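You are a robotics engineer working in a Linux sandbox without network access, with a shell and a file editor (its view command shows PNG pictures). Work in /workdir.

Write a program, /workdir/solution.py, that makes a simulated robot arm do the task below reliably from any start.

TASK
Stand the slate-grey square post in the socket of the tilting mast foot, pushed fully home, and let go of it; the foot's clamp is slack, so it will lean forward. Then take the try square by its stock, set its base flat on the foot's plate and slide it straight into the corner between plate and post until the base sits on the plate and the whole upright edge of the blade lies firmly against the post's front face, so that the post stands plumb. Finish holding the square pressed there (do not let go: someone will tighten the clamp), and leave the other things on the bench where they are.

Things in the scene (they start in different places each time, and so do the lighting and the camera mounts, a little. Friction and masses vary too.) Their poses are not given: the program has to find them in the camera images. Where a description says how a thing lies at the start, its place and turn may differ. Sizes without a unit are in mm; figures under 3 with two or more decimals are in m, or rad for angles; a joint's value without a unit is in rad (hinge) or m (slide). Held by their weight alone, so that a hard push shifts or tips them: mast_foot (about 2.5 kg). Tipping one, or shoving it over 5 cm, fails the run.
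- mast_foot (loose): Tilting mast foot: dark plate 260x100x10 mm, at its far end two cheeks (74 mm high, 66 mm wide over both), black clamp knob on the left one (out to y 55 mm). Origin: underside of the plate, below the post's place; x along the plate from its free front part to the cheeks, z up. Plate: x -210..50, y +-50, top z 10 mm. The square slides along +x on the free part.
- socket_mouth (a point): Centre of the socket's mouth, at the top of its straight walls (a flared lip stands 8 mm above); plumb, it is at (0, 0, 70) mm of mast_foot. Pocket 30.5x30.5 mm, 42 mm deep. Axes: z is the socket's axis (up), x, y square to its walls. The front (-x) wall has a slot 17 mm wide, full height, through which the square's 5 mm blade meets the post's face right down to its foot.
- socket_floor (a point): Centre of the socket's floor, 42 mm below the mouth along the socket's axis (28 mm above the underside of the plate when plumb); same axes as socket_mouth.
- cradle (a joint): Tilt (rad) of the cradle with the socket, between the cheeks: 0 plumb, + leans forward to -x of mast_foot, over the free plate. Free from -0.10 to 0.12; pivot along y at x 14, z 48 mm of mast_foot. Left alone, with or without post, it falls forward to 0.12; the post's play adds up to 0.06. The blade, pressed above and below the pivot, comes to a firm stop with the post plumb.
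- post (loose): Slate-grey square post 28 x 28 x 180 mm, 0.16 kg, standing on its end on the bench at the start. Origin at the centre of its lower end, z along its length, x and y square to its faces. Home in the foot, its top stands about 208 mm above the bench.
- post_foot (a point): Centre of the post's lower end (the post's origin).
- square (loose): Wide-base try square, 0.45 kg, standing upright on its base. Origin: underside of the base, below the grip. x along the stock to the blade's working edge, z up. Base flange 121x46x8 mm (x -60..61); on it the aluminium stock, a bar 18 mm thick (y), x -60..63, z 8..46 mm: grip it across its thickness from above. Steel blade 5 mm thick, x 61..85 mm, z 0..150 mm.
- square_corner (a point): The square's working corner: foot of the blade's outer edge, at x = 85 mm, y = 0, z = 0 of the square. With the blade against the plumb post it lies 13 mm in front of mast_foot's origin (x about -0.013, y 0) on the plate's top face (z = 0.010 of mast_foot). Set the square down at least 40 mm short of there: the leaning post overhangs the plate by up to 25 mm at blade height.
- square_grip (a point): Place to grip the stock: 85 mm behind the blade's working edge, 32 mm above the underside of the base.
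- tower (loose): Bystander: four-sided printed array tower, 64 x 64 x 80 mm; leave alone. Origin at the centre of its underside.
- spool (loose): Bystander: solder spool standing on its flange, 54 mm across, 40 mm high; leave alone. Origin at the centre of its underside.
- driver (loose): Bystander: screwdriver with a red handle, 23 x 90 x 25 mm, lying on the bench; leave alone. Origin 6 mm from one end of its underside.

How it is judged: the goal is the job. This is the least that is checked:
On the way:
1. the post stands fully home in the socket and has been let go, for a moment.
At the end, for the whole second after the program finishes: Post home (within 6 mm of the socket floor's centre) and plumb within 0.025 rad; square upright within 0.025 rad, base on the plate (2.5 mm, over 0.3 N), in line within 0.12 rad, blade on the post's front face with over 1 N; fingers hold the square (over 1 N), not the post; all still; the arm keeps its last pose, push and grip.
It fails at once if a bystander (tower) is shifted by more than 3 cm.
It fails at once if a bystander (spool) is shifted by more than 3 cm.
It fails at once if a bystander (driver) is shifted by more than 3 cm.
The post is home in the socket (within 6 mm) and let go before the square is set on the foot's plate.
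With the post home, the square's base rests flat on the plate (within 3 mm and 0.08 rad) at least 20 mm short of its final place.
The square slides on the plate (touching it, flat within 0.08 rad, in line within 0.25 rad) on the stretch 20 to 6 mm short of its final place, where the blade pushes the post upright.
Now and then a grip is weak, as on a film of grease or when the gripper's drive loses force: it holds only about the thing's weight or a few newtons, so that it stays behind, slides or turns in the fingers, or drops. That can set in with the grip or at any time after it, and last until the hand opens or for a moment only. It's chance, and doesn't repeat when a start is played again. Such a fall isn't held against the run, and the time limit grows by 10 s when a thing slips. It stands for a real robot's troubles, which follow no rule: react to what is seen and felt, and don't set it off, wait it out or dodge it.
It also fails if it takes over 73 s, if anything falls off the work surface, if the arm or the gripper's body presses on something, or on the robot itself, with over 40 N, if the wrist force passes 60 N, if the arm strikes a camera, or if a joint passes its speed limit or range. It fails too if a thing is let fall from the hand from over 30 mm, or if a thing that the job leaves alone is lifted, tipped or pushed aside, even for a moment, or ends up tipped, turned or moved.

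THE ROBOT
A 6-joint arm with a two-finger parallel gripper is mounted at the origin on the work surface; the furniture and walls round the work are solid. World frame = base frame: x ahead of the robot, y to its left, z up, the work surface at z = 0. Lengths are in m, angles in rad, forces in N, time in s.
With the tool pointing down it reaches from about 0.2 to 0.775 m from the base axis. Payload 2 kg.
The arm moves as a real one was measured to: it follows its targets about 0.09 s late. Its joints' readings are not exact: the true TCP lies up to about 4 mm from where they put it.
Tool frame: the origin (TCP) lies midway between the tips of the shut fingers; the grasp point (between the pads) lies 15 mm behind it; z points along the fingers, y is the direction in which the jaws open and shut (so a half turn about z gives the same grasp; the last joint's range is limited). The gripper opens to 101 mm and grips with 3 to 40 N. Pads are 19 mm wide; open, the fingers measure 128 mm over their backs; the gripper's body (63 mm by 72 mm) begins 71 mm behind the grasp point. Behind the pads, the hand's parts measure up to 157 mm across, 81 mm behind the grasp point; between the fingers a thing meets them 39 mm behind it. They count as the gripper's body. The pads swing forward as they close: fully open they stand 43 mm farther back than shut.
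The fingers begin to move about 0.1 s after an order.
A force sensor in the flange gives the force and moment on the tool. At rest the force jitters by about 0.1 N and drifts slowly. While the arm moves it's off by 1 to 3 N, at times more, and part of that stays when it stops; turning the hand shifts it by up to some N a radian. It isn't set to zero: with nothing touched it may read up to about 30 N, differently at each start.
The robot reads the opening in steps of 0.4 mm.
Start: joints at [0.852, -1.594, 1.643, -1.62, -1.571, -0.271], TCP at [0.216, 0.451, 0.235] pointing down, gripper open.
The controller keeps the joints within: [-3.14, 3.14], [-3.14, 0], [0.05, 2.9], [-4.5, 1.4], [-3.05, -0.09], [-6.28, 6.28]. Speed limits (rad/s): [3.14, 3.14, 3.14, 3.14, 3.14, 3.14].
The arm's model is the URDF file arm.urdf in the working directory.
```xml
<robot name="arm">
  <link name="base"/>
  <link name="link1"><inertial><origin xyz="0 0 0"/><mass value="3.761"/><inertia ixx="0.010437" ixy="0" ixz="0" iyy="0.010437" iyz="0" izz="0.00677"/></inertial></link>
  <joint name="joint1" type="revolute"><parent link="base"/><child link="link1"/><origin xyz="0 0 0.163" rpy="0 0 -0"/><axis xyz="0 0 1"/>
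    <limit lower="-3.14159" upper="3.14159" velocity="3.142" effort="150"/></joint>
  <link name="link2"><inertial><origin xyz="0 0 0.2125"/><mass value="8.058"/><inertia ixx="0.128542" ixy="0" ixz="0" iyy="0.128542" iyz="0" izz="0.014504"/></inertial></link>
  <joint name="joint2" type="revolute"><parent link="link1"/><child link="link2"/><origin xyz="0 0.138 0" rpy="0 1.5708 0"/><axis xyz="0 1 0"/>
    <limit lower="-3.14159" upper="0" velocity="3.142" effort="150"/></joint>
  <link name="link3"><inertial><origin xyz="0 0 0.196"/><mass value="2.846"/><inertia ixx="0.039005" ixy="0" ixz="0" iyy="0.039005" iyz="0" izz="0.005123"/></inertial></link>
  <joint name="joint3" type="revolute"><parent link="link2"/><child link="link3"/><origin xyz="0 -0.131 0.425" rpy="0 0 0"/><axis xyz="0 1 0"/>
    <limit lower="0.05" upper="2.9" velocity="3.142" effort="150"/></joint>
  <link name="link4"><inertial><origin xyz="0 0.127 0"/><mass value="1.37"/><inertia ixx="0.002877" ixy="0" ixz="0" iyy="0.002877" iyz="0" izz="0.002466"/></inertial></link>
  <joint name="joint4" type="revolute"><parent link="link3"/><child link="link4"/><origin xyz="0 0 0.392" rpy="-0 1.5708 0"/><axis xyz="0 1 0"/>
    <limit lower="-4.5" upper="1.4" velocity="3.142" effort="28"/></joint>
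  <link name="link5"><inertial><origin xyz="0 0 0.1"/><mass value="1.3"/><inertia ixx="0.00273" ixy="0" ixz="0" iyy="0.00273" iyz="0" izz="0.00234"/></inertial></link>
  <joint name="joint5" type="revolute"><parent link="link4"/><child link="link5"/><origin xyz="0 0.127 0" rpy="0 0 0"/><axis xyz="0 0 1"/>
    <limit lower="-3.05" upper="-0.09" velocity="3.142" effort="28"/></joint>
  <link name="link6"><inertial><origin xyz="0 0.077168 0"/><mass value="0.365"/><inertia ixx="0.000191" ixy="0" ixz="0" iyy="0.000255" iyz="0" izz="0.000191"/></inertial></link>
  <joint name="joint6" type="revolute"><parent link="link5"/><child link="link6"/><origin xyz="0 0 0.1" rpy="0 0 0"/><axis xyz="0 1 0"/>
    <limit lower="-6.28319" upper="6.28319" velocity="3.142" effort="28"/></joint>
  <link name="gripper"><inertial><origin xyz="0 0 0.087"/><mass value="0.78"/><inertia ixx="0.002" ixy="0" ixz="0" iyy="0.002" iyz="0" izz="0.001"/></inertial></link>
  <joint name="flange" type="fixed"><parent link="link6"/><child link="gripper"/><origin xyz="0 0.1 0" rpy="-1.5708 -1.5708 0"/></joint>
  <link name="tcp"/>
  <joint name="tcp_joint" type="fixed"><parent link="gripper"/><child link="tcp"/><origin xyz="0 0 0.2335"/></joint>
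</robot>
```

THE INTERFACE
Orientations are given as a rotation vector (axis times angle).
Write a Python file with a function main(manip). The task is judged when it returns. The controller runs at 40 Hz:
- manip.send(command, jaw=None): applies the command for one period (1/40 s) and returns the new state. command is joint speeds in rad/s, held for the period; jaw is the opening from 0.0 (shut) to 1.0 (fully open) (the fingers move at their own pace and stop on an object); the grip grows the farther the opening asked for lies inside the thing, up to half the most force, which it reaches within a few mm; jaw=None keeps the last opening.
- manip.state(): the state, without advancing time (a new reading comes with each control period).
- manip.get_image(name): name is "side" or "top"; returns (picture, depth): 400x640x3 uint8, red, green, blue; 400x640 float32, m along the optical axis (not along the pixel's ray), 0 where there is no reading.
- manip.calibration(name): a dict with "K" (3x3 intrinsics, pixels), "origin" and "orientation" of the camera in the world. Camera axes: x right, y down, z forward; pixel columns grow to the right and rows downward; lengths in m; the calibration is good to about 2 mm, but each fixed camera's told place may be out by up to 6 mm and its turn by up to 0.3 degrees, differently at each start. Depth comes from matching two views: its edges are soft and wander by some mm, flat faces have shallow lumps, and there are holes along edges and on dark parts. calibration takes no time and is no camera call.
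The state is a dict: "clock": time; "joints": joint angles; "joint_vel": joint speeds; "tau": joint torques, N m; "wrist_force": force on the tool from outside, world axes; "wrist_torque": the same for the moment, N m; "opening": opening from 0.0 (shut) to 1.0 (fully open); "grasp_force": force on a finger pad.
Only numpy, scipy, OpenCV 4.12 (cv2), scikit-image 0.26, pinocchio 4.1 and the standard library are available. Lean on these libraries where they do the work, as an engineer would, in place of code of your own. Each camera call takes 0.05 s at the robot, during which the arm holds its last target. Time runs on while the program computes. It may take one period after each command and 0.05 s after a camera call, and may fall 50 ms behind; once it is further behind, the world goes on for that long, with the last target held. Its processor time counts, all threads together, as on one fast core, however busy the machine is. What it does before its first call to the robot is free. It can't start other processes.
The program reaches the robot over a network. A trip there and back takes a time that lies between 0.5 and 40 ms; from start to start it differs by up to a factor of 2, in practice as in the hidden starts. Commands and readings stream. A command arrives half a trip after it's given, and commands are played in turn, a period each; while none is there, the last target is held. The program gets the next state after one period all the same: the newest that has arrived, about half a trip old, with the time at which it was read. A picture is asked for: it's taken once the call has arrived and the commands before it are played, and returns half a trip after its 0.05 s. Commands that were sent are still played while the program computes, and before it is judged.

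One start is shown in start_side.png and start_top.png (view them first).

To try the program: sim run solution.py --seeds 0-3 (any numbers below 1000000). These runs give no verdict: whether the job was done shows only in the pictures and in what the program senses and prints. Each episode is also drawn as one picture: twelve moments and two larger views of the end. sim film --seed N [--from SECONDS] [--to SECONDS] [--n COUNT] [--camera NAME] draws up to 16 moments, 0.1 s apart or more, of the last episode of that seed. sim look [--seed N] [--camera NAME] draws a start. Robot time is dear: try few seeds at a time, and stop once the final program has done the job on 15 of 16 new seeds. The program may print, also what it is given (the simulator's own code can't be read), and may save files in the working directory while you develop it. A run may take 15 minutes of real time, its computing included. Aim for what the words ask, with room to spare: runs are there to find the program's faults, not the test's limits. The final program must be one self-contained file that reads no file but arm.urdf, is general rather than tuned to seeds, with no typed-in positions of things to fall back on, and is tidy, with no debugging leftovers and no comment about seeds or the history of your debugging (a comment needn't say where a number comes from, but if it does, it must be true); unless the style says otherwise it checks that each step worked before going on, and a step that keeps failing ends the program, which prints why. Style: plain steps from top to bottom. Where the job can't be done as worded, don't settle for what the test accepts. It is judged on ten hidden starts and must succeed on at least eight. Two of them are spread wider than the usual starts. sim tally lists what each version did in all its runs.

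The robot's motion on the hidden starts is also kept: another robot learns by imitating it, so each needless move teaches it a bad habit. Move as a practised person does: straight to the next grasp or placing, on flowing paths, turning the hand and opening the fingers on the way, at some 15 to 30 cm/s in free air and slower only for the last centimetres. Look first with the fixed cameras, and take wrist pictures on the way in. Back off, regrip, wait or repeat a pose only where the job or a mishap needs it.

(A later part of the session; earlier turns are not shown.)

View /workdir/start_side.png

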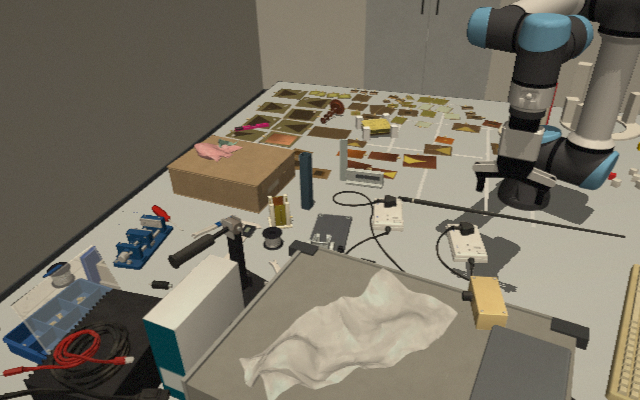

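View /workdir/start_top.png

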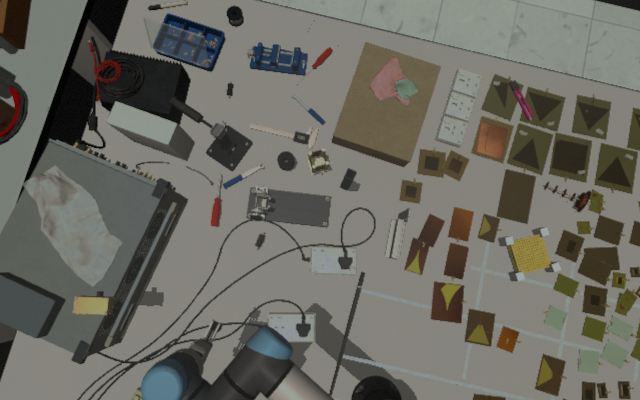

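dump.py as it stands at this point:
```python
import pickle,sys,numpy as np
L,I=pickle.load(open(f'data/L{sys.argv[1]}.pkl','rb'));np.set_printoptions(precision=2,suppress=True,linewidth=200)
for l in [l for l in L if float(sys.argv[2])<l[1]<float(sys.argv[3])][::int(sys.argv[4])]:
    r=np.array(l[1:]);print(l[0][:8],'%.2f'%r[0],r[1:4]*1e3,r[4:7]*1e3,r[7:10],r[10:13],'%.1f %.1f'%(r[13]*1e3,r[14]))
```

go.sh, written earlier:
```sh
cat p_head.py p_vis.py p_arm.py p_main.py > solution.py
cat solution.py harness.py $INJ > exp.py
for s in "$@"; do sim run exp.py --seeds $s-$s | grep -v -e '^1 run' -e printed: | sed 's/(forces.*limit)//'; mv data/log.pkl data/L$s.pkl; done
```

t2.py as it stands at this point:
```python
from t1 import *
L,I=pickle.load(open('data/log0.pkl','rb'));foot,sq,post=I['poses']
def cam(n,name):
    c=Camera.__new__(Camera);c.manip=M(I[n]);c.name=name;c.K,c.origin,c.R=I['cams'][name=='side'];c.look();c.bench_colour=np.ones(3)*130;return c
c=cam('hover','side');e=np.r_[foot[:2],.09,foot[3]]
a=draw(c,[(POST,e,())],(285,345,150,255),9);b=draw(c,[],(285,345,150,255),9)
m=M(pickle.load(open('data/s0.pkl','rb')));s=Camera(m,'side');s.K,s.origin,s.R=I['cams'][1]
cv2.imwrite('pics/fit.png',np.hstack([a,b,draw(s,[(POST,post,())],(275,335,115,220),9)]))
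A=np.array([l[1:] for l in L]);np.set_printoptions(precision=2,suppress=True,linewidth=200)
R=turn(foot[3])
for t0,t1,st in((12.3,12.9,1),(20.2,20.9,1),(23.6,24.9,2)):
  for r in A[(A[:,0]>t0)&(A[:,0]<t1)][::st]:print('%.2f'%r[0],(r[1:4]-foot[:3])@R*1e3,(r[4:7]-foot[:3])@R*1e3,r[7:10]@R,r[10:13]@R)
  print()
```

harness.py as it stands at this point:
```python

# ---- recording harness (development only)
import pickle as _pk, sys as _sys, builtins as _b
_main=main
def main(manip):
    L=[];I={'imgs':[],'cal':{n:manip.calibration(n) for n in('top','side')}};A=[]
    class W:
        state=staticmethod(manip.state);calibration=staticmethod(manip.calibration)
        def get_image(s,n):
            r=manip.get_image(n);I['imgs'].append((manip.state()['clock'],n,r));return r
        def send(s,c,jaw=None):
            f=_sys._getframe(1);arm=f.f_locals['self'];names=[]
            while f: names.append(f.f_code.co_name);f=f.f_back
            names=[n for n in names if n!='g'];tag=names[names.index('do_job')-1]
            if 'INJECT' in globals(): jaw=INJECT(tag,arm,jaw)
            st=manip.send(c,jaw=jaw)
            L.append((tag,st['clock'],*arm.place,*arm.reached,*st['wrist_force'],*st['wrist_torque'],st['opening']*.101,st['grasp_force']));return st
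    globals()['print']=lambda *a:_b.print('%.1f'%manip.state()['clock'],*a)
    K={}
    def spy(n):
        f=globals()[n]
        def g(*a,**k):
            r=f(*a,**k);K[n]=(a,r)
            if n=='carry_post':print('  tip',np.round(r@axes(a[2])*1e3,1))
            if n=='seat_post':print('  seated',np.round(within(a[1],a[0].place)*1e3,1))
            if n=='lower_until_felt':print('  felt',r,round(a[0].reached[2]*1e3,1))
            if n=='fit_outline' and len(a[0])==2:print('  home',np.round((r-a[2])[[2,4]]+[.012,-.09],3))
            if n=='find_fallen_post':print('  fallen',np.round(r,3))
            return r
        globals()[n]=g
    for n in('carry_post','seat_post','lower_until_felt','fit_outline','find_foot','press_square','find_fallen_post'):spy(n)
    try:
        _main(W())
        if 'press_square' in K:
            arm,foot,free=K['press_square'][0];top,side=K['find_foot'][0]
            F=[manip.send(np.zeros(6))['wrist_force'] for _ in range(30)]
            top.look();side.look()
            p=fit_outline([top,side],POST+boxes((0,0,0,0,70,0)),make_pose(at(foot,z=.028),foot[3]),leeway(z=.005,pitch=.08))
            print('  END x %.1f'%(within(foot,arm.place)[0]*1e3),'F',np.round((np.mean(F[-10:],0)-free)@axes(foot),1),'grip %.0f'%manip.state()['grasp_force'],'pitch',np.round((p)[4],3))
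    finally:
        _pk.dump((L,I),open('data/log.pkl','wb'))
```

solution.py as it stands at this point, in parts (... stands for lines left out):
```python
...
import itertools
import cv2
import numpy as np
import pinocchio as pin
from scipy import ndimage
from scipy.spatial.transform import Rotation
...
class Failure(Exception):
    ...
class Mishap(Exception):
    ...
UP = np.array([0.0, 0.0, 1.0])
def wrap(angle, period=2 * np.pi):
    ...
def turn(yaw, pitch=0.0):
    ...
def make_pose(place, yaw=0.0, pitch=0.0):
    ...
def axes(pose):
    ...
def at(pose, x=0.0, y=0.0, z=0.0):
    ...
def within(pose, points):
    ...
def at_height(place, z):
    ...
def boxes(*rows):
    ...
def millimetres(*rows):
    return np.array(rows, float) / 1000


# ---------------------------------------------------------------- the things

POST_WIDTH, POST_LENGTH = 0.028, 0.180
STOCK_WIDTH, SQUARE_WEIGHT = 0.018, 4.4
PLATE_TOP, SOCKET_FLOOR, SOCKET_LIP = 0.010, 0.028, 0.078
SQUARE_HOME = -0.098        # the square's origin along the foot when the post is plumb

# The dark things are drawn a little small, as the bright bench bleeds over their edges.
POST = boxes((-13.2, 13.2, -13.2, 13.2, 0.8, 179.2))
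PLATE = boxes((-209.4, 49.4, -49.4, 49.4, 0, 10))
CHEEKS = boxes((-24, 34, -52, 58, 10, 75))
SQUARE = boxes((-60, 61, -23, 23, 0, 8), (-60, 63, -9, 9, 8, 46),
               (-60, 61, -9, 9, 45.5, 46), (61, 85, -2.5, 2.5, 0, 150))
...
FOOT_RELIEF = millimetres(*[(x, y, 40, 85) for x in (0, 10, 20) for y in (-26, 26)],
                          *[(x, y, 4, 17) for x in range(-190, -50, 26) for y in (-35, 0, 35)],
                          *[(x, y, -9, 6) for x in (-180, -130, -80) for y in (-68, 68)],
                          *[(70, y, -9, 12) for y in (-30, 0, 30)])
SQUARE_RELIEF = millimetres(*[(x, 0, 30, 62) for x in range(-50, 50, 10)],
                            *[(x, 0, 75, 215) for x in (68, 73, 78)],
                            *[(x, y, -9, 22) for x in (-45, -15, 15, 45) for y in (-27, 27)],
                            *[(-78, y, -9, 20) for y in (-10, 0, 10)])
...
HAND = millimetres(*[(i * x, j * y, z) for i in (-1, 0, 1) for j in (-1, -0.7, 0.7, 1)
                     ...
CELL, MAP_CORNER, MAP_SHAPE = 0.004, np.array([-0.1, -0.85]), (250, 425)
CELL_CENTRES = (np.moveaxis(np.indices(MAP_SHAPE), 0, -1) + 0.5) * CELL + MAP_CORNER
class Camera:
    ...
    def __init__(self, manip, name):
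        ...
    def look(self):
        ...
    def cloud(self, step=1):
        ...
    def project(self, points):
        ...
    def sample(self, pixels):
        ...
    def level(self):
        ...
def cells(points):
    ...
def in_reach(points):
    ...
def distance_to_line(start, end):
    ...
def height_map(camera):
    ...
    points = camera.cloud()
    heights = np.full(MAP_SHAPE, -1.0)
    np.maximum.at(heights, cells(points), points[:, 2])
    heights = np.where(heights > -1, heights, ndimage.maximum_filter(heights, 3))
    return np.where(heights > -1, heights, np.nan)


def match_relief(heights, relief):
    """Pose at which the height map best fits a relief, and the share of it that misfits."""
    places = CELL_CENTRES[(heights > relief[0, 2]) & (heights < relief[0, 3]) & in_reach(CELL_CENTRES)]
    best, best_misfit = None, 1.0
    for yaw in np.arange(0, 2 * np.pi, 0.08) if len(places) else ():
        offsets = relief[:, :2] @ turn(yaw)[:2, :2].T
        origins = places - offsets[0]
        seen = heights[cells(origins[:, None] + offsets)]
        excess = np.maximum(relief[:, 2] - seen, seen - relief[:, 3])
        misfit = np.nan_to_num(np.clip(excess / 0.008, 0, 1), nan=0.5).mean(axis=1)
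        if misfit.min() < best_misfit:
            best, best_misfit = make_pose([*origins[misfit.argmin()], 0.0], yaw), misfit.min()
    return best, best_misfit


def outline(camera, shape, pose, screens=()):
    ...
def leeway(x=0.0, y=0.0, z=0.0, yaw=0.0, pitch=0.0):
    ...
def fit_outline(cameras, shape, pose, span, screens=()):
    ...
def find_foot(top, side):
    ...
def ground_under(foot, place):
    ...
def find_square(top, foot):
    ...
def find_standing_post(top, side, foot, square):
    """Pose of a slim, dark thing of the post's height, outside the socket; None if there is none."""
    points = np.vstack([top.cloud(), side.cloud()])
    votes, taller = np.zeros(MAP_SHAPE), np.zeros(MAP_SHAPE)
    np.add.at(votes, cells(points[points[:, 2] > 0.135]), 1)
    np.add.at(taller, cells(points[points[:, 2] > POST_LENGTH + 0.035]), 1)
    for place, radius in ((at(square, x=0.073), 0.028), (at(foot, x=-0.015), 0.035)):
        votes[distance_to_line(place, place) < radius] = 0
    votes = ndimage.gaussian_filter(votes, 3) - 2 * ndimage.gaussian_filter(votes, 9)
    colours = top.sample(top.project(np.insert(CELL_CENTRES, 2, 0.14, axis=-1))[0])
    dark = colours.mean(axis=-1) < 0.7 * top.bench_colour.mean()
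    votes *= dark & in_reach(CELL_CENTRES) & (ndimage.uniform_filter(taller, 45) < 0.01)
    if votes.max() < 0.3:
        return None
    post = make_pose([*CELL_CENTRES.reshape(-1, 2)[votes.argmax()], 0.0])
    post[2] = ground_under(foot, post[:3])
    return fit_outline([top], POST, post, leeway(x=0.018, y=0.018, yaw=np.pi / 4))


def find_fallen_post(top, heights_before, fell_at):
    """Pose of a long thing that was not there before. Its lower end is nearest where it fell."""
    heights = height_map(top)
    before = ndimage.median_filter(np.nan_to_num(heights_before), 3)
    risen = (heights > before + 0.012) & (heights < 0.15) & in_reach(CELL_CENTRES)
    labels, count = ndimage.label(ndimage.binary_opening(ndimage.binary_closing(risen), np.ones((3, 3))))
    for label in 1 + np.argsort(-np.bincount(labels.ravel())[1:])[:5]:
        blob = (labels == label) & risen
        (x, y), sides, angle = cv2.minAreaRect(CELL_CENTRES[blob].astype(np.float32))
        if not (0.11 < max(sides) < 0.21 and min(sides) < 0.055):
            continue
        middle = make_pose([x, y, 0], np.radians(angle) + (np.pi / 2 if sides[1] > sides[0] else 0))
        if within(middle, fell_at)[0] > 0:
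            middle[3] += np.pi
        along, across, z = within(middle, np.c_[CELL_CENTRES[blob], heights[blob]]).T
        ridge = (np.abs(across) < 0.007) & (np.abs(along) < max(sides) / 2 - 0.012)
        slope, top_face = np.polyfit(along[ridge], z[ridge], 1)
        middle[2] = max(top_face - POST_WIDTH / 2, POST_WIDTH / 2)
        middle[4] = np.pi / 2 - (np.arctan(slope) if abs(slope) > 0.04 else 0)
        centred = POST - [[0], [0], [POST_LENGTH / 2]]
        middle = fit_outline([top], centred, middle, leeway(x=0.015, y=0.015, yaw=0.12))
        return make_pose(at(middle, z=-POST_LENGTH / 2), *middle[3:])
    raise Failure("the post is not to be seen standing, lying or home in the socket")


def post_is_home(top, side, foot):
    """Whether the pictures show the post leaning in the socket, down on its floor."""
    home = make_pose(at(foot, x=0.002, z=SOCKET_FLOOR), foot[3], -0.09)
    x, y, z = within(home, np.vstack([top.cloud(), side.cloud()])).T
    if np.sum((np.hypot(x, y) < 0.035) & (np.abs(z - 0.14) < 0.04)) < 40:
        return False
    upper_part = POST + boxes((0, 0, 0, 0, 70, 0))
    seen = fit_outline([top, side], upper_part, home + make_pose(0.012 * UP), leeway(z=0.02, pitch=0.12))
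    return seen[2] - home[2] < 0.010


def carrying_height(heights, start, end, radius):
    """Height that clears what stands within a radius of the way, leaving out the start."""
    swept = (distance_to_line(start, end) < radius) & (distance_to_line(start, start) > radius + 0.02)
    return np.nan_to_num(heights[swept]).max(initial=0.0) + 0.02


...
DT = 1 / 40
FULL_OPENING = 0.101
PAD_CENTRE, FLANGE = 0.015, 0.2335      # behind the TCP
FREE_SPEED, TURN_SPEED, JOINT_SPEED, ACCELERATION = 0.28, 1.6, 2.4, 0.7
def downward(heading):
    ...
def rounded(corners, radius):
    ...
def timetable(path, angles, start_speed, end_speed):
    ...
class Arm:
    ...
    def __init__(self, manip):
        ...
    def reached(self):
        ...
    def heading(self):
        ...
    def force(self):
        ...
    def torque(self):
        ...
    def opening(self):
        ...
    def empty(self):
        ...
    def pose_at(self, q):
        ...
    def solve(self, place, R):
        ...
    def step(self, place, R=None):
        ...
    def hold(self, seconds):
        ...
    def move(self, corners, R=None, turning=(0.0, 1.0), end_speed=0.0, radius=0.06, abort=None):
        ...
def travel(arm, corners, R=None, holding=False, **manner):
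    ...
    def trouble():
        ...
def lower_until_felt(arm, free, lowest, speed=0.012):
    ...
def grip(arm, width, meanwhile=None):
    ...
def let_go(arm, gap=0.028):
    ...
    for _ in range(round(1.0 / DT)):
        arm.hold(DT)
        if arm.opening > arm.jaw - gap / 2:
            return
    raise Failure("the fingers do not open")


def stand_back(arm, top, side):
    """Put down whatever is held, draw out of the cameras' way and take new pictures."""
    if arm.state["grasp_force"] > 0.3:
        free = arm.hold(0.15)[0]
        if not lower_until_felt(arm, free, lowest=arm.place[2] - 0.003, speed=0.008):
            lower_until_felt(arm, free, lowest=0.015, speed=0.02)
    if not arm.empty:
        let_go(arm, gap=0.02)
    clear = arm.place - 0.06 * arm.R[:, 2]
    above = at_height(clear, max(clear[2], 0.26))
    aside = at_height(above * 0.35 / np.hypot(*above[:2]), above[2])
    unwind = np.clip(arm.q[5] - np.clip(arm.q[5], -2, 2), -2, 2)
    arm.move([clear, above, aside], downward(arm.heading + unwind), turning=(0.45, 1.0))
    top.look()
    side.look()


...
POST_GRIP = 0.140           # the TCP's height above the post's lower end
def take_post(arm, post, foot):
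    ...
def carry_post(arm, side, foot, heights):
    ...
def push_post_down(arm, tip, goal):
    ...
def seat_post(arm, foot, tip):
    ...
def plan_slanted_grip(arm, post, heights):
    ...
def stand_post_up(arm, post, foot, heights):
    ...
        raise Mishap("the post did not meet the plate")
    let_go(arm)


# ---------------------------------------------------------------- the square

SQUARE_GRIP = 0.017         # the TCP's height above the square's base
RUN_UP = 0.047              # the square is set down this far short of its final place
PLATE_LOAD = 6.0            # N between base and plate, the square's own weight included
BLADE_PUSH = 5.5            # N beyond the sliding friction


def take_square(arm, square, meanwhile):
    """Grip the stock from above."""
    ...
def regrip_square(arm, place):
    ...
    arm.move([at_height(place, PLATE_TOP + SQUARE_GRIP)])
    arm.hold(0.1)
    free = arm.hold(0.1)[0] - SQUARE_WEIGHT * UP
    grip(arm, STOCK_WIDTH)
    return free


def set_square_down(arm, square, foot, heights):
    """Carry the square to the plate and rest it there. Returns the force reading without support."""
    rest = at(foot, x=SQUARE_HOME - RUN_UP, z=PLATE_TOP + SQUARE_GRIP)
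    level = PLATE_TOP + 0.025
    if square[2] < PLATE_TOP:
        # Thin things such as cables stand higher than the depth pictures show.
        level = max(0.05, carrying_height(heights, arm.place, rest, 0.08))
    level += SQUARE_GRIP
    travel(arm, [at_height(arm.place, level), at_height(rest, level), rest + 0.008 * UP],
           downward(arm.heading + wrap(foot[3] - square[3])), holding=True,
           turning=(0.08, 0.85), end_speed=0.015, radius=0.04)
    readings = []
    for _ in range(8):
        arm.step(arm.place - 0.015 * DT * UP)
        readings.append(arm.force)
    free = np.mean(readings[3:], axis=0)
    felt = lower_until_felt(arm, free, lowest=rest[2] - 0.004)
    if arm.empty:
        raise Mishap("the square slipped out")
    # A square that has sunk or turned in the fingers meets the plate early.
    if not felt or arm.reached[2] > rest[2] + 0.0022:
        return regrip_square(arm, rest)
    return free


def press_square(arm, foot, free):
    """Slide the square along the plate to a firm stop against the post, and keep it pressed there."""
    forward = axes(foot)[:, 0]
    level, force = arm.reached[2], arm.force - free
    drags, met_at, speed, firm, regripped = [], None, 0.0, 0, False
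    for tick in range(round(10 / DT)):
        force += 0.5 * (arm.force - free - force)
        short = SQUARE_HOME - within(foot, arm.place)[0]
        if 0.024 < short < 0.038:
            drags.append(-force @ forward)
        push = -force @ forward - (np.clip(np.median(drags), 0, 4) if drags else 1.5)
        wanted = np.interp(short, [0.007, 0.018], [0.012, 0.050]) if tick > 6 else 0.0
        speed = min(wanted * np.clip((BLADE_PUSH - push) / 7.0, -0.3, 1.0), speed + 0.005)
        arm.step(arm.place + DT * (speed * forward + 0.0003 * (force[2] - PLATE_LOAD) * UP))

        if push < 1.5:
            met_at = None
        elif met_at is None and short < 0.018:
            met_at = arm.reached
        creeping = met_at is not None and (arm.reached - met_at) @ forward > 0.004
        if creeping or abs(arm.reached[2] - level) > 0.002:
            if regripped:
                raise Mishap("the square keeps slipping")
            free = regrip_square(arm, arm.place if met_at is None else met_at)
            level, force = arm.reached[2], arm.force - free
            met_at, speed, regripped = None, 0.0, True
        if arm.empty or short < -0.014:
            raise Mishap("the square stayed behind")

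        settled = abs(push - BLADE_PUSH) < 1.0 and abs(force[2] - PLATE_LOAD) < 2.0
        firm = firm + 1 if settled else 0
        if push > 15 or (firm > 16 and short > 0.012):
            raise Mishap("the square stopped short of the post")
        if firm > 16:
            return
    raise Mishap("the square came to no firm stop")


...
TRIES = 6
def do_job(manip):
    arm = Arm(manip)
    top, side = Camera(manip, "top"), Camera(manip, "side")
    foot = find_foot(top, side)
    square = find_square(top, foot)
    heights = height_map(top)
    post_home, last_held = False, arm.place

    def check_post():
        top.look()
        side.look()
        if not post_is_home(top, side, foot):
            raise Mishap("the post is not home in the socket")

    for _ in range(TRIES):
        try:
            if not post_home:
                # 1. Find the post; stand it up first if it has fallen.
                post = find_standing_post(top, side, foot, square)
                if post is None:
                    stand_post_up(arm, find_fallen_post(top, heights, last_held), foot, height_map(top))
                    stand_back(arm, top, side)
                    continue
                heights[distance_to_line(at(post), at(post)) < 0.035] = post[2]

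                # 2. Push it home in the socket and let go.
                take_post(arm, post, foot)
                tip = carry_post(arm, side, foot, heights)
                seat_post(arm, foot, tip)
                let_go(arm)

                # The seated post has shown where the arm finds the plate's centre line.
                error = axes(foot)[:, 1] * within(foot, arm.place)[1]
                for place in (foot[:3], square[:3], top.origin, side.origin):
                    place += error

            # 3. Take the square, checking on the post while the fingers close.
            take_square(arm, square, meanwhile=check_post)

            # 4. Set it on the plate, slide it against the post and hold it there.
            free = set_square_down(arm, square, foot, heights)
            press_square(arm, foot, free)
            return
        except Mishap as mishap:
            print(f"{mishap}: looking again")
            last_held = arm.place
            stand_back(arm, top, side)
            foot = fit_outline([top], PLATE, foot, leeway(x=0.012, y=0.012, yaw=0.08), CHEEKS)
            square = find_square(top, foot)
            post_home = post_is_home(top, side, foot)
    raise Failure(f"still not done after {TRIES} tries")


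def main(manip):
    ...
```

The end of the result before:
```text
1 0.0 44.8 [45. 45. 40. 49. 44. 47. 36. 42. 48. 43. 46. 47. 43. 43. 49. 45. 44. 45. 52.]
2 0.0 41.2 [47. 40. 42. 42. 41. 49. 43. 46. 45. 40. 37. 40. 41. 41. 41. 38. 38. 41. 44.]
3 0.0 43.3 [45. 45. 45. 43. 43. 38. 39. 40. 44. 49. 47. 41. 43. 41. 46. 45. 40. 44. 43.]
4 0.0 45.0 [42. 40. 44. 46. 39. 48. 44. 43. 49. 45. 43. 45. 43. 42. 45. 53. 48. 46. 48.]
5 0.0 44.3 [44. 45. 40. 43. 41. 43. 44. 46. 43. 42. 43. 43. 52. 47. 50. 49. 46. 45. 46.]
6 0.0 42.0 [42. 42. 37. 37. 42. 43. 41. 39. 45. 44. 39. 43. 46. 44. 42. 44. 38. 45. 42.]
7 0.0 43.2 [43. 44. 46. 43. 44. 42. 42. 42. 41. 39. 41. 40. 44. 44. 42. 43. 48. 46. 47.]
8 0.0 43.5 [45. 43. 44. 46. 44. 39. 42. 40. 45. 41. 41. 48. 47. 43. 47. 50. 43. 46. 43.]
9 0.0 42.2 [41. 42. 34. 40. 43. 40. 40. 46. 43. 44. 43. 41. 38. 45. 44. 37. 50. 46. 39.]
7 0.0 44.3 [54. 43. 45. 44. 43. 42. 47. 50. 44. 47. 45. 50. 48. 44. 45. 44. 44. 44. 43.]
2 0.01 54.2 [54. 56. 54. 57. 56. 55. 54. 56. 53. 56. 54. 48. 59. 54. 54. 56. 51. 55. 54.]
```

```bash
cd /workdir; python dump.py 7 17.6 21.4 3
```

```text
take_squ 17.62 [548.98  10.47  17.  ] [548.77  10.5   20.15] [-1.43 -9.83  0.76] [-0.25  0.01 -0.13] 54.9 0.0
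take_squ 17.85 [548.98  10.47  17.  ] [548.83  10.5   17.68] [ -1.74 -10.02   0.21] [-0.25  0.03 -0.13] 39.5 0.0
take_squ 17.93 [548.98  10.47  17.  ] [548.97  10.47  16.98] [-1.69 -9.98  0.49] [-0.24  0.02 -0.15] 29.9 0.0
take_squ 18.00 [548.98  10.47  17.  ] [549.09  10.54  17.03] [ 0.71 -8.7   3.2 ] [ 0.16 -0.57 -0.16] 20.3 1.0
take_squ 18.07 [548.98  10.47  17.  ] [549.32  10.32  17.39] [ -1.52 -10.43   5.28] [-0.36  0.09 -0.09] 17.7 17.9
set_squa 18.15 [548.98  10.47  17.39] [549.29  10.39  17.36] [ -1.86 -10.07   5.53] [-0.25  0.15 -0.14] 17.7 17.8
set_squa 18.23 [548.98  10.47  20.44] [549.19  10.42  17.5 ] [ -1.6  -10.27  -3.46] [-0.28 -0.05 -0.14] 17.7 17.7
set_squa 18.30 [548.98  10.47  27.54] [548.53  10.56  18.92] [ -1.81 -10.54  -5.07] [-0.29 -0.01 -0.12] 17.7 17.8
set_squa 18.38 [548.99  10.48  38.05] [548.37  10.58  24.22] [-2.23 -9.75 -5.36] [-0.28 -0.01 -0.15] 17.7 17.8
set_squa 18.45 [549.57  13.52  46.93] [548.48  10.63  33.24] [ -2.57 -10.96  -3.82] [-0.41  0.03 -0.13] 17.7 17.8
set_squa 18.52 [551.25  22.16  53.28] [549.16  12.35  42.86] [ -1.89 -11.19  -3.13] [-0.57  0.06 -0.12] 17.7 17.8
set_squa 18.60 [553.97  36.26  56.73] [550.52  18.7   50.28] [ -2.03 -12.36  -4.18] [-0.6   0.07 -0.13] 17.7 17.9
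set_squa 18.68 [556.98  51.77  57.46] [552.89  30.46  54.99] [ -2.15 -10.43  -3.88] [-0.39  0.02 -0.14] 17.7 17.9
set_squa 18.75 [559.63  65.47  57.46] [555.74  45.37  56.81] [ -2.23 -11.08  -3.54] [-0.22  0.   -0.14] 17.7 17.8
set_squa 18.82 [562.15  78.51  57.46] [558.36  59.72  57.12] [-2.08 -9.62 -1.96] [-0.25  0.02 -0.14] 17.7 17.8
set_squa 18.90 [564.7   91.67  57.46] [560.87  73.1   57.11] [ -4.55 -10.5   -3.21] [-0.3   0.07 -0.13] 17.7 17.8
set_squa 18.98 [567.43 105.78  57.46] [563.4   86.23  57.09] [-4.51 -9.92 -4.23] [-0.33  0.08 -0.13] 17.7 17.8
set_squa 19.05 [570.63 122.33  57.46] [566.06  99.97  57.08] [ -4.43 -10.82  -4.8 ] [-0.42  0.12 -0.14] 17.7 17.8
set_squa 19.12 [573.74 138.39  57.38] [569.1  115.42  57.09] [-2.58 -9.9  -4.76] [-0.27  0.06 -0.15] 17.7 17.8
set_squa 19.20 [576.33 151.76  56.5 ] [572.26 131.68  57.06] [-3.8  -8.92 -4.38] [-0.14  0.05 -0.13] 17.7 17.8
set_squa 19.27 [578.37 162.3   54.45] [575.04 146.13  56.49] [-5.44 -9.51 -2.89] [-0.11  0.08 -0.14] 17.7 17.9
set_squa 19.35 [579.75 169.42  50.72] [577.31 157.88  54.91] [-4.76 -7.72 -3.15] [-0.09  0.07 -0.1 ] 17.7 17.9
set_squa 19.43 [580.14 171.43  44.97] [578.94 166.42  51.87] [-5.49 -8.29 -3.69] [ 0.02  0.07 -0.11] 17.7 17.8
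set_squa 19.50 [580.14 171.43  38.9 ] [579.74 170.6   46.98] [-5.61 -8.45 -4.3 ] [-0.15  0.1  -0.11] 17.7 17.8
set_squa 19.57 [580.14 171.43  35.56] [579.74 171.41  40.95] [-4.84 -8.35 -3.76] [-0.25  0.12 -0.12] 17.7 17.8
set_squa 19.65 [580.14 171.43  34.25] [579.65 171.43  36.52] [-5.74 -8.43 -4.01] [-0.26  0.13 -0.11] 17.7 17.8
set_squa 19.73 [580.14 171.43  33.12] [579.65 171.4   34.33] [-5.1  -8.6  -3.45] [-0.25  0.11 -0.1 ] 17.7 17.8
set_squa 19.80 [580.14 171.43  32.  ] [579.74 171.4   33.12] [-5.28 -8.9  -3.61] [-0.26  0.09 -0.12] 17.7 17.8
set_squa 19.88 [580.14 171.43  31.1 ] [579.79 171.4   32.04] [-4.71 -8.45 -3.47] [-0.26  0.11 -0.09] 17.7 17.8
set_squa 19.95 [580.14 171.43  30.2 ] [579.78 171.4   31.05] [-5.38 -8.7  -3.12] [-0.26  0.11 -0.11] 17.7 17.8
set_squa 20.02 [580.14 171.43  29.3 ] [579.78 171.41  30.14] [-5.47 -8.83 -3.21] [-0.26  0.11 -0.11] 17.7 17.8
set_squa 20.10 [580.14 171.43  28.4 ] [579.79 171.41  29.25] [-5.25 -8.52 -3.08] [-0.27  0.09 -0.11] 17.7 17.8
set_squa 20.18 [580.14 171.43  27.5 ] [579.81 171.39  28.36] [-4.63 -8.66 -2.86] [-0.26  0.11 -0.12] 17.7 17.8
set_squa 20.25 [580.14 171.43  26.6 ] [579.79 171.4   27.45] [-4.71 -8.43 -3.39] [-0.26  0.09 -0.1 ] 17.7 17.8
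set_squa 20.32 [580.14 171.43  25.7 ] [579.79 171.4   26.56] [-4.97 -8.72 -3.49] [-0.26  0.11 -0.1 ] 17.7 17.8
set_squa 20.40 [580.14 171.43  24.8 ] [579.8  171.39  25.66] [-5.   -8.74 -3.57] [-0.27  0.11 -0.12] 17.7 17.8
set_squa 20.48 [580.14 171.43  23.9 ] [579.79 171.4   24.75] [-5.52 -8.73 -3.11] [-0.26  0.11 -0.1 ] 17.7 17.8
set_squa 20.55 [580.14 171.43  23.  ] [579.8  171.4   23.86] [-5.08 -8.94 -3.3 ] [-0.27  0.1  -0.11] 17.7 17.8
set_squa 20.62 [580.14 171.43  23.  ] [579.81 171.41  23.02] [-5.22 -9.47 -0.92] [-0.19  0.14 -0.11] 17.7 18.2
set_squa 20.70 [580.14 171.43  23.  ] [579.91 171.44  22.79] [-5.25 -8.9   1.37] [-0.21  0.09 -0.11] 22.5 0.0
set_squa 20.77 [580.14 171.43  23.  ] [580.11 171.43  22.94] [-5.37 -9.04  1.33] [-0.22  0.11 -0.12] 32.1 0.0
set_squa 20.85 [580.14 171.43  24.78] [580.12 171.44  23.01] [-5.03 -8.85  1.1 ] [-0.24  0.11 -0.11] 41.7 0.0
set_squa 20.93 [580.14 171.43  26.86] [580.01 171.43  23.95] [-5.44 -8.84  0.57] [-0.21  0.13 -0.12] 45.7 0.0
set_squa 21.00 [580.14 171.43  27.  ] [580.14 171.43  26.03] [-5.11 -8.23  0.82] [-0.21  0.1  -0.12] 45.7 0.0
set_squa 21.07 [580.14 171.43  27.  ] [580.21 171.45  26.91] [-5.59 -8.85  0.38] [-0.22  0.12 -0.11] 45.7 0.0
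set_squa 21.15 [580.14 171.43  27.  ] [580.2  171.44  27.03] [-5.53 -9.24  0.21] [-0.22  0.12 -0.13] 45.7 0.0
set_squa 21.23 [580.14 171.43  27.  ] [580.14 171.44  27.01] [-5.31 -8.83  0.29] [-0.21  0.12 -0.1 ] 45.7 0.0
set_squa 21.30 [580.14 171.43  27.  ] [580.13 171.44  27.01] [-5.43 -9.06  0.32] [-0.22  0.11 -0.12] 40.6 0.0
set_squa 21.38 [580.14 171.43  27.  ] [580.13 171.43  27.  ] [-5.49 -8.78  0.3 ] [-0.21  0.11 -0.12] 31.0 0.0
```

```bash
cd /workdir; cat > t8.py <<'E'
import pickle,sys,numpy as np
np.set_printoptions(precision=2,suppress=True,linewidth=200)
for s in sys.argv[1:]:
    L,I=pickle.load(open(f'data/L{s}.pkl','rb'));A=np.array([l[1:] for l in L]);tags=[l[0] for l in L]
    if 'press_square' not in tags: continue
    i=tags.index('press_square');f=A[i+40,1:3]-A[i,1:3];f/=np.linalg.norm(f);R=np.array([[f[0],-f[1],0],[f[1],f[0],0],[0,0,1]])
    F=A[:,7:10]@R;T=A[:,10:13]@R;F0=F[i-14:i-4].mean(0);T0=T[i-14:i-4].mean(0);o=[]
    for a,b in((0,7),(7,14),(18,30),(len(A)-i-12,len(A)-i)):
        dF=F[i+a:i+b].mean(0)-F0;dT=T[i+a:i+b].mean(0)-T0
        o.append('Fx %.1f Fz %.1f cop %4.0f |'%(dF[0],dF[2],(-dT[1]-.2505*dF[0])/dF[2]*1e3))
    print(s,*o)
E
python t8.py 1 2 3 4 5 6 9; bash go.sh 20 21 22 23 24 25 26 27; python t8.py 20 21 22 23 24 25 26 27
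```

```text
1 Fx -0.7 Fz 7.3 cop   31 | Fx -1.0 Fz 6.7 cop   30 | Fx -1.7 Fz 5.9 cop   31 | Fx -7.1 Fz 6.1 cop  -23 |
2 Fx -0.6 Fz 11.1 cop  -18 | Fx -0.7 Fz 7.8 cop  -25 | Fx -2.0 Fz 5.5 cop    4 | Fx -7.5 Fz 5.3 cop  -64 |
3 Fx -0.8 Fz 11.4 cop   -2 | Fx -1.1 Fz 8.2 cop    2 | Fx -1.7 Fz 6.3 cop    1 | Fx -7.1 Fz 6.0 cop  -52 |
4 Fx -0.3 Fz 8.1 cop   24 | Fx -0.7 Fz 6.9 cop   25 | Fx -1.6 Fz 5.6 cop   48 | Fx -7.3 Fz 6.0 cop   -2 |
5 Fx -0.5 Fz 9.7 cop   -8 | Fx -1.4 Fz 7.3 cop   -6 | Fx -2.0 Fz 6.1 cop   10 | Fx -7.4 Fz 5.9 cop  -39 |
6 Fx -0.6 Fz 10.8 cop    0 | Fx -0.8 Fz 8.0 cop   -3 | Fx -1.4 Fz 6.1 cop   -4 | Fx -6.9 Fz 5.7 cop  -21 |
9 Fx 0.2 Fz 9.0 cop  -17 | Fx -0.8 Fz 7.4 cop  -28 | Fx -1.5 Fz 5.7 cop   -9 | Fx -6.9 Fz 6.1 cop  -40 |
seed 20: ran (21.2 s, 0.62 s of it while the program computed)
  peaks : {'wrist_N': 8.25, 'joint_speed': 0.66}
    6.5   tip [ 1.0e-01 -3.0e-01 -1.4e+02]
    9.4   seated [  0.3   0.6 167.6]
    12.6   home [ 0.001 -0.165]
    15.6   felt True 27.8
    19.1 done: holding the square against the plumb post
    19.9   home [ 0.014 -0.082]
    19.9   END x -95.8 F [-6.3  0.2  6.2] grip 20 pitch 0.008
seed 20 drawn, picture: /workdir/pics/film_30_20.png
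seed 21: ran (19.95 s, 0.59 s of it while the program computed)
  peaks : {'wrist_N': 7.42, 'joint_speed': 0.65}
    6.4   tip [   1.2    2.1 -140. ]
    9.2   seated [ -2.   -2.4 167.4]
    12.4   home [ 0.    -0.168]
    15.4   felt True 28.1
    17.8 done: holding the square against the plumb post
    18.6   home [ 0.018 -0.034]
    18.6   END x -102.6 F [-6.7  0.2  6.1] grip 19 pitch 0.056
seed 21 drawn, picture: /workdir/pics/film_31_21.png
seed 22: ran (20.77 s, 0.57 s of it while the program computed)
  peaks : {'wrist_N': 8.64, 'joint_speed': 0.6}
    6.6   tip [  -2.4    4.5 -140. ]
    9.5   seated [  4.1  -4.4 167.1]
    12.7   home [-0.001 -0.174]
    15.7   felt True 28.0
    18.6 done: holding the square against the plumb post
    19.5   home [ 0.011 -0.094]
    19.5   END x -99.5 F [-7.2  0.3  6.1] grip 19 pitch -0.004
seed 22 drawn, picture: /workdir/pics/film_32_22.png
seed 23: ran (20.88 s, 0.6 s of it while the program computed)
  peaks : {'wrist_N': 7.98, 'joint_speed': 0.43}
    6.1   tip [  -1.4    3.  -140. ]
    9.0   seated [  2.6  -2.9 166.9]
    12.3   home [ 0.    -0.159]
    15.3   felt True 28.3
    18.7 done: holding the square against the plumb post
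    19.6   home [ 0.013 -0.084]
    19.6   END x -95.2 F [-6.8  0.7  6. ] grip 19 pitch 0.006
seed 23 drawn, picture: /workdir/pics/film_33_23.png
seed 24: ran (31.27 s, 1.32 s of it while the program computed)
  peaks : {'wrist_N': 8.33, 'joint_speed': 0.65}
    4.7 the load slipped out: looking again
    11.9   tip [   1.1    3.6 -140. ]
    14.8   seated [ -0.9  -3.6 166.9]
    18.0   home [ 0.001 -0.162]
    18.9 the load slipped out: looking again
    21.3   home [ 0.001 -0.162]
    23.4   home [ 0.001 -0.159]
    26.4   felt True 27.7
    29.1 done: holding the square against the plumb post
    30.0   home [ 0.013 -0.066]
    30.0   END x -98.6 F [-7.1  0.3  6.2] grip 20 pitch 0.024
seed 24 drawn, picture: /workdir/pics/film_34_24.png
seed 25: ran (16.43 s, 1.05 s of it while the program computed)
  peaks : {'wrist_N': 6.56, 'joint_speed': 0.51}
    6.2   tip [   0.6    2.7 -140. ]
    9.1   seated [ -0.6  -2.8 166.7]
    12.2   home [ 0.011 -0.021]
    12.2 the post is not home in the socket: looking again
    14.9   home [ 0.01  -0.021]
    15.1   fallen [ 0.309 -0.366  0.01   2.416  1.474]
    15.1 stopped: the post has fallen where the hand cannot get at it
seed 25 drawn, picture: /workdir/pics/film_35_25.png
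seed 26: ran (20.48 s, 0.6 s of it while the program computed)
  peaks : {'wrist_N': 10.92, 'joint_speed': 0.66}
    6.0   tip [  -2.7    6.3 -140. ]
    8.9   seated [  3.1  -6.1 167.2]
    12.1   home [-0.001 -0.159]
    14.7   felt True 32.2
    14.7 the square has slipped in the fingers: gripping it anew
    18.3 done: holding the square against the plumb post
    19.2   home [ 0.012 -0.09 ]
    19.2   END x -102.5 F [-6.8  0.3  6.1] grip 19 pitch 0.0
seed 26 drawn, picture: /workdir/pics/film_36_26.png
seed 27: ran (19.24 s, 0.63 s of it while the program computed)
  peaks : {'wrist_N': 8.82, 'joint_speed': 0.4}
    6.2   tip [   0.3    0.6 -140. ]
    9.1   seated [ -1.1  -1.2 167.1]
    12.2   home [-0.001 -0.156]
    15.0   felt True 28.0
    17.1 done: holding the square against the plumb post
    17.9   home [ 0.014 -0.048]
    17.9   END x -106.4 F [-7.5  0.5  6.2] grip 18 pitch 0.042
seed 27 drawn, picture: /workdir/pics/film_37_27.png
20 Fx -0.3 Fz 9.8 cop   -7 | Fx -1.1 Fz 7.5 cop  -16 | Fx -1.4 Fz 5.8 cop  -14 | Fx -6.6 Fz 5.9 cop  -32 |
21 Fx -0.2 Fz 9.8 cop   -5 | Fx -0.9 Fz 7.7 cop  -17 | Fx -1.4 Fz 6.0 cop   -4 | Fx -6.8 Fz 6.2 cop  -47 |
22 Fx -0.4 Fz 8.7 cop    2 | Fx -1.3 Fz 6.9 cop    0 | Fx -1.6 Fz 5.6 cop   10 | Fx -6.9 Fz 5.7 cop  -52 |
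23 Fx 0.5 Fz 8.6 cop  -30 | Fx -0.6 Fz 7.4 cop  -38 | Fx -1.3 Fz 5.8 cop  -28 | Fx -6.9 Fz 6.1 cop  -49 |
24 Fx -0.2 Fz 9.0 cop  -24 | Fx -1.1 Fz 7.2 cop  -31 | Fx -1.4 Fz 6.1 cop  -30 | Fx -6.9 Fz 6.5 cop  -82 |
26 Fx -0.2 Fz 1.4 cop   31 | Fx -1.2 Fz 1.5 cop    8 | Fx -1.6 Fz 1.5 cop   24 | Fx -6.9 Fz 1.3 cop -157 |
27 Fx -0.8 Fz 8.6 cop   12 | Fx -1.9 Fz 6.9 cop   21 | Fx -2.2 Fz 5.7 cop   33 | Fx -7.6 Fz 5.6 cop  -15 |
```

```bash
cd /workdir; cat > t9.py <<'E'
import sys
exec(open('solution.py').read())
import pickle
class M:
    def calibration(s,n):return I['cal'][n]
    def get_image(s,n):return [i for i in I['imgs'] if i[1]==n and i[0]<s.t][-1][2]
def draw(c,sh,p,ctr,w,h,f):
    x0,y0=(c.project(ctr)[0]-[w/2,h/2]).astype(int)
    im=cv2.resize(np.clip(c.picture[y0:y0+h,x0:x0+w,::-1]*200/c.bench_colour.mean(),0,255).astype(np.uint8),None,fx=f,fy=f,interpolation=cv2.INTER_CUBIC)
    pts,_=outline(c,sh,p)
    for u in c.project(p[:3]+pts@axes(p).T)[0]: cv2.circle(im,tuple(((u-[x0,y0]+.5)*f-.5).round().astype(int).tolist()),1,(0,0,255),-1)
    return im
if __name__=='__main__':
  o=[]
  for s,t,pitch in((25,12.3,-.178),(21,99,0),(27,99,0),(22,99,0)):
    L,I=pickle.load(open(f'data/L{s}.pkl','rb'));m=M();m.t=.6
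    top,side=Camera(m,'top'),Camera(m,'side');foot=find_foot(top,side);m.t=t;top.look();side.look()
    p=make_pose(at(foot,x=.003 if pitch else .001,z=.028),foot[3],pitch);sh=POST+boxes((0,0,0,0,60,0))
    o.append(np.vstack([draw(c,sh,p,at(foot,x=-.02,z=.13),54,h,8) for c,h in((top,50),(side,80))]))
  cv2.imwrite('pics/fit.png',np.hstack(o))
E
python t9.py
```

View /workdir/pics/fit.png

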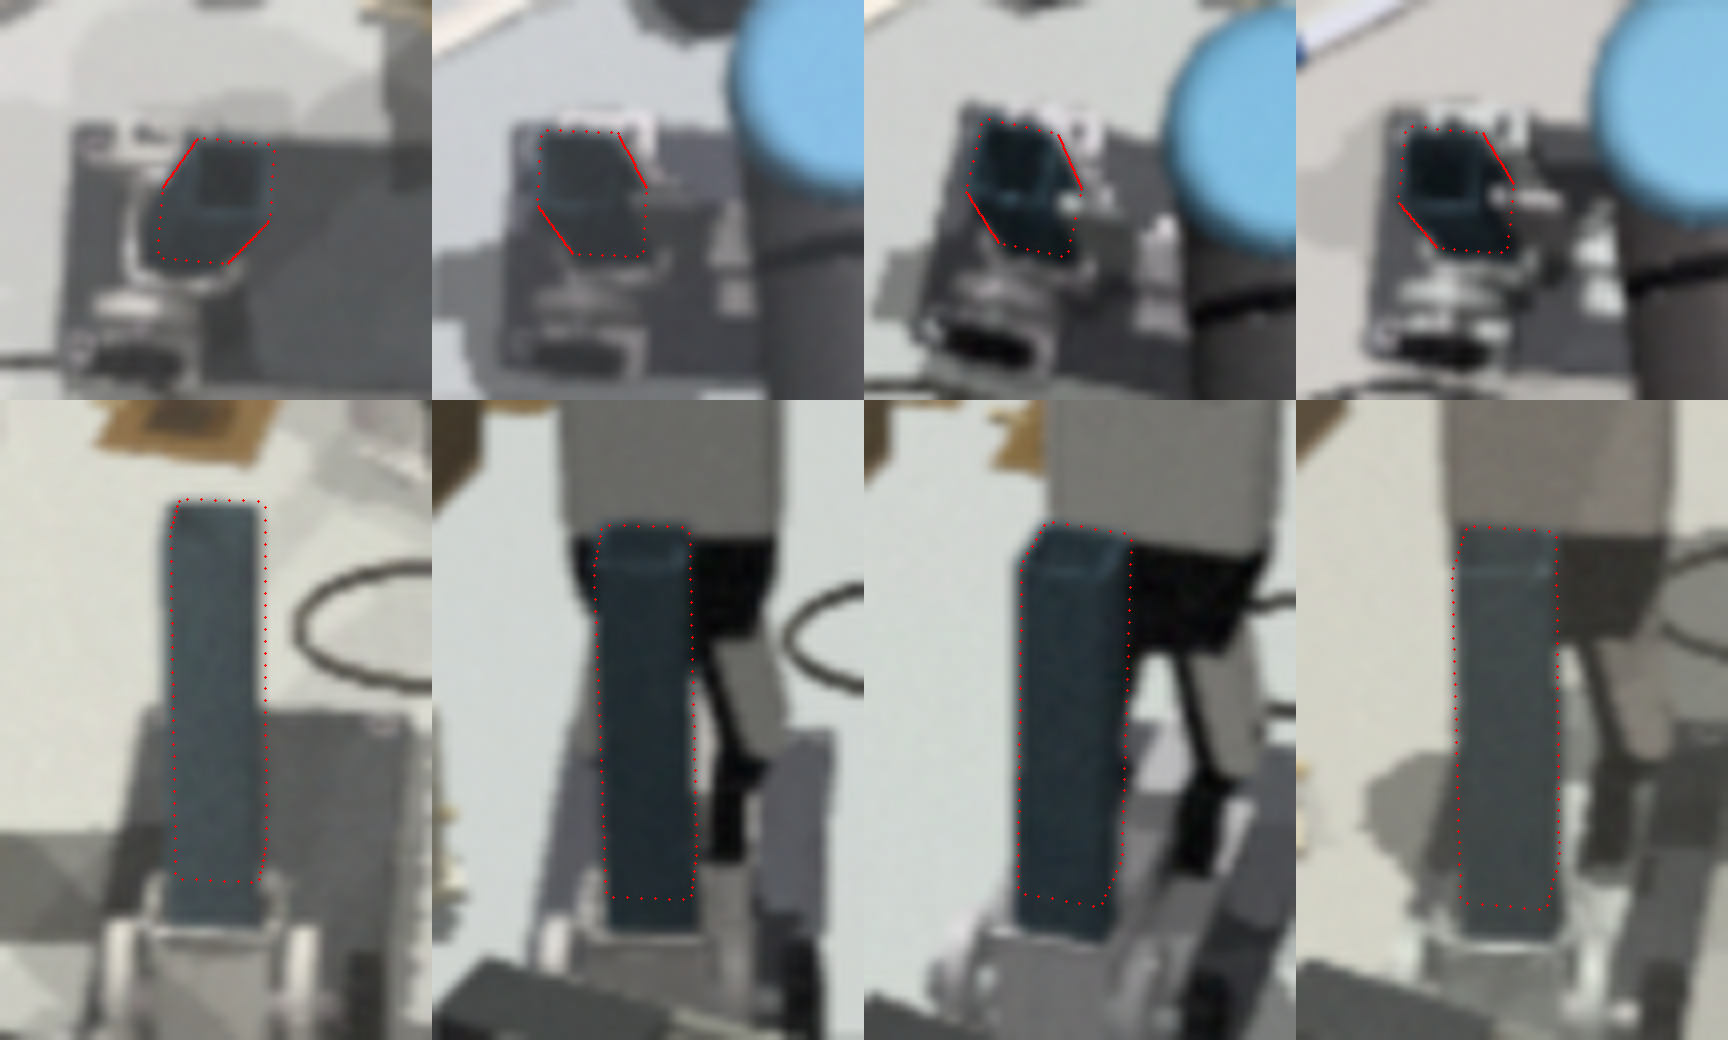

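```bash
cd /workdir; python - <<'E'
s=open('solution.py').read()
def rep(a,b):
    global s
    assert s.count(a)==1,a
    s=s.replace(a,b)
a=s.index("def post_is_home");b=s.index("def carrying_height")
s=s[:a]+'''def post_is_home(side, foot):
    """Whether the side picture shows the post leaning in the socket, with its top no higher than it should be."""
    home = make_pose(at(foot, x=0.003, z=SOCKET_FLOOR), foot[3], -POST_LEAN)
    x, y, z = within(home, side.cloud()).T
    if np.sum((np.hypot(x, y) < 0.035) & (np.abs(z - 0.13) < 0.05)) < 30:
        return False
    seen = fit_outline([side], POST, home + make_pose(0.012 * UP), leeway(x=0.004, z=0.02),
                       screens=boxes((-30, 30, -30, 30, -10, 70)))
    return seen[2] - home[2] < 0.008


'''+s[b:]
rep("STOCK_WIDTH, SQUARE_WEIGHT","POST_LEAN = 0.17            # left alone in the socket: the cradle's tilt and the post's play\nSTOCK_WIDTH, SQUARE_WEIGHT")
rep('''    colours = top.sample(top.project(np.insert(CELL_CENTRES, 2, 0.14, axis=-1))[0])
    dark = colours.mean(axis=-1) < 0.7 * top.bench_colour.mean()
    votes *= dark & in_reach''','''    votes *= dark_map(top, 0.14) & in_reach''')
rep('''def match_relief''','''def dark_map(camera, height):
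    """Over which cells the camera sees something dark at this height."""
    colours = camera.sample(camera.project(np.insert(CELL_CENTRES, 2, height, axis=-1))[0])
    return colours.mean(axis=-1) < 0.7 * camera.bench_colour.mean()


def match_relief''')
rep('''    risen = (heights > before + 0.012) & (heights < 0.15) & in_reach(CELL_CENTRES)
    labels, count =''','''    risen = (heights > before + 0.012) & (heights < 0.15) & (distance_to_line(fell_at, fell_at) < 0.4)
    dark = dark_map(top, POST_WIDTH)
    labels, _ =''')
rep("if not (0.11 < max(sides) < 0.21 and min(sides) < 0.055):","if not (0.11 < max(sides) < 0.21 and min(sides) < 0.055 and dark[blob].mean() > 0.5):")
rep("Pose of a long thing that","Pose of a long, dark thing that")
rep("RUN_UP = 0.047 ","RUN_UP = 0.050 ")
rep("[0.007, 0.018], [0.012, 0.050]","[0.009, 0.020], [0.012, 0.050]")
rep("if 0.024 < short < 0.038:","if 0.026 < short < 0.042:")
rep("short < -0.014","short < -0.018");rep("short > 0.012","short > 0.016")
rep('''def set_square_down(arm, square, foot, heights):
    """Carry the square to the plate and rest it there. Returns the force reading without support."""''','''def set_square_down(arm, square, foot, heights, maybe_askew):
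    """Carry the square to the plate and rest it there. Returns the force reading without support."""''')
rep("if not felt or arm.reached[2] > rest[2] + 0.0022:","if maybe_askew or not felt or arm.reached[2] > rest[2] + 0.0022:")
rep("the square has slipped in the fingers: gripping it anew","the square is not held true: gripping it anew")
a=s.index("    post_home, last_held = False");b=s.index("def main(")
s=s[:a]+'''    post_home, square_fell, last_held = False, False, arm.place

    def recentre(sideways):
        """Shift all that the cameras report, across the plate, to where the arm finds it."""
        shift = sideways * axes(foot)[:, 1]
        for place in (foot[:3], square[:3], top.origin, side.origin):
            place += shift
        return shift

    def check_post():
        nonlocal post_home
        if not post_home:
            side.look()
            post_home = post_is_home(side, foot)
        if not post_home:
            raise Mishap("the post is not home in the socket")

    for _ in range(TRIES):
        try:
            if not post_home:
                # 1. Find the post; stand it up first if it has fallen.
                post = find_standing_post(top, side, foot, square)
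                if post is None:
                    stand_post_up(arm, find_fallen_post(top, heights, last_held), foot, height_map(top))
                    stand_back(arm, top, side)
                    continue
                heights[distance_to_line(at(post), at(post)) < 0.035] = post[2]

                # 2. Bring it over the socket, push it home and let go.
                take_post(arm, post, foot)
                tip = carry_post(arm, side, foot, heights)
                tip += recentre(-tip @ axes(foot)[:, 1])
                seat_post(arm, foot, tip)
                recentre(within(foot, arm.place)[1])
                last_held = arm.place
                let_go(arm)

            # 3. Take the square, checking on the post while the fingers close.
            take_square(arm, square, meanwhile=check_post)

            # 4. Set it on the plate, slide it against the post and hold it there.
            free = set_square_down(arm, square, foot, heights, maybe_askew=square_fell)
            press_square(arm, foot, free)
            return
        except Mishap as mishap:
            print(f"{mishap}: looking again")
            if arm.place[2] > POST_GRIP - 0.01:
                last_held = arm.place
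            stand_back(arm, top, side)
            foot = fit_outline([top], PLATE, foot, leeway(x=0.012, y=0.012, yaw=0.08), CHEEKS)
            before, square = square, find_square(top, foot)
            square_fell = np.linalg.norm(square[:2] - before[:2]) > 0.015
            post_home = post_home or post_is_home(side, foot)
    raise Failure(f"still not done after {TRIES} tries")


'''+s[b:]
rep("square_fell = np.linalg.norm(square[:2] - before[:2]) > 0.015","square_fell = square[2] < PLATE_TOP and np.linalg.norm(square[:2] - before[:2]) > 0.015")
open('solution.py','w').write(s)
h=open('harness.py').read().replace("if n=='fit_outline' and len(a[0])==2:print('  home',np.round((r-a[2])[[2,4]]+[.012,-.09],3))","if n=='fit_outline' and 'screens' in k:print('  home',round((r-a[2])[2]+.012,4))")
h=h.replace("            p=fit_outline([top,side],POST+boxes((0,0,0,0,70,0)),make_pose(at(foot,z=.028),foot[3]),leeway(z=.005,pitch=.08))\n","").replace(",'pitch',np.round((p)[4],3))",")").replace("np.round(r@axes(a[2])*1e3,1)","np.round(r@axes(a[2])*1e3,1)[:2]")
open('harness.py','w').write(h)
E
cat > t10.py <<'E'
import sys
exec(open('solution.py').read().replace("    return seen[2] - home[2] <","    print('n',np.sum((np.hypot(x, y) < 0.035) & (np.abs(z - 0.13) < 0.05)),'dz %.1f'%((seen[2]-home[2])*1e3),end=' ')\n    return seen[2] - home[2] <"))
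import pickle
class M:
    def calibration(s,n):return I['cal'][n]
    def get_image(s,n):return [i for i in I['imgs'] if i[1]==n and i[0]<s.t][-1][2]
for s in sys.argv[1:]:
    L,I=pickle.load(open(f'data/L{s}.pkl','rb'));m=M();m.t=.6
    top,side=Camera(m,'top'),Camera(m,'side');foot=find_foot(top,side);H=height_map(top);print(s,post_is_home(side,foot),end=' ')
    p=find_standing_post(top,side,foot,find_square(top,foot));H[distance_to_line(at(p),at(p))<.035]=0
    for t in [l[1] for k,l in zip(L,L[1:]) if k[0]=='stand_back'!=l[0]]:
        m.t=t;top.look();side.look()
        try:print('fallen',find_fallen_post(top,H,np.array([.62,.15,.2])).round(3),end=' ')
        except Failure:print('nofall',end=' ')
    m.t=([l[1] for l in L if l[0]=='set_square_down']+[99])[0];side.look();print(post_is_home(side,foot),end=' ')
    foot[2]-=.015;print(post_is_home(side,foot))
E
python t10.py 1 2 3 4 5 6 7 8 9 20 21 22 23 24 25 26 27
```

```text
1 False n 383 dz 1.0 True n 383 dz 16.0 False
2 False nofall n 401 dz 0.5 True n 399 dz 15.5 False
3 False n 342 dz 1.0 True n 354 dz 16.0 False
4 False n 321 dz 1.0 True n 315 dz 16.0 False
5 False fallen [0.665 0.082 0.014 1.24  1.571] fallen [0.665 0.082 0.014 1.236 1.571] nofall n 361 dz 0.0 True n 367 dz 15.0 False
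6 False nofall n 373 dz 0.5 True n 369 dz 15.5 False
7 False nofall n 438 dz 1.0 True n 433 dz 16.0 False
8 False n 370 dz 1.0 True n 376 dz 16.0 False
9 False fallen [0.628 0.237 0.022 4.705 1.571] nofall n 304 dz 0.0 True n 307 dz 15.0 False
20 False n 342 dz 1.5 True n 338 dz 16.5 False
21 False n 392 dz 0.0 True n 394 dz 15.0 False
22 False n 365 dz 1.0 True n 366 dz 16.0 False
23 False n 292 dz 1.0 True n 310 dz 16.0 False
24 False nofall nofall n 357 dz 1.5 True n 381 dz 16.5 False
25 False n 336 dz -0.5 True n 332 dz 14.5 False
26 False n 318 dz 0.0 True n 348 dz 15.0 False
27 False n 400 dz -1.0 True n 390 dz 14.0 False
```

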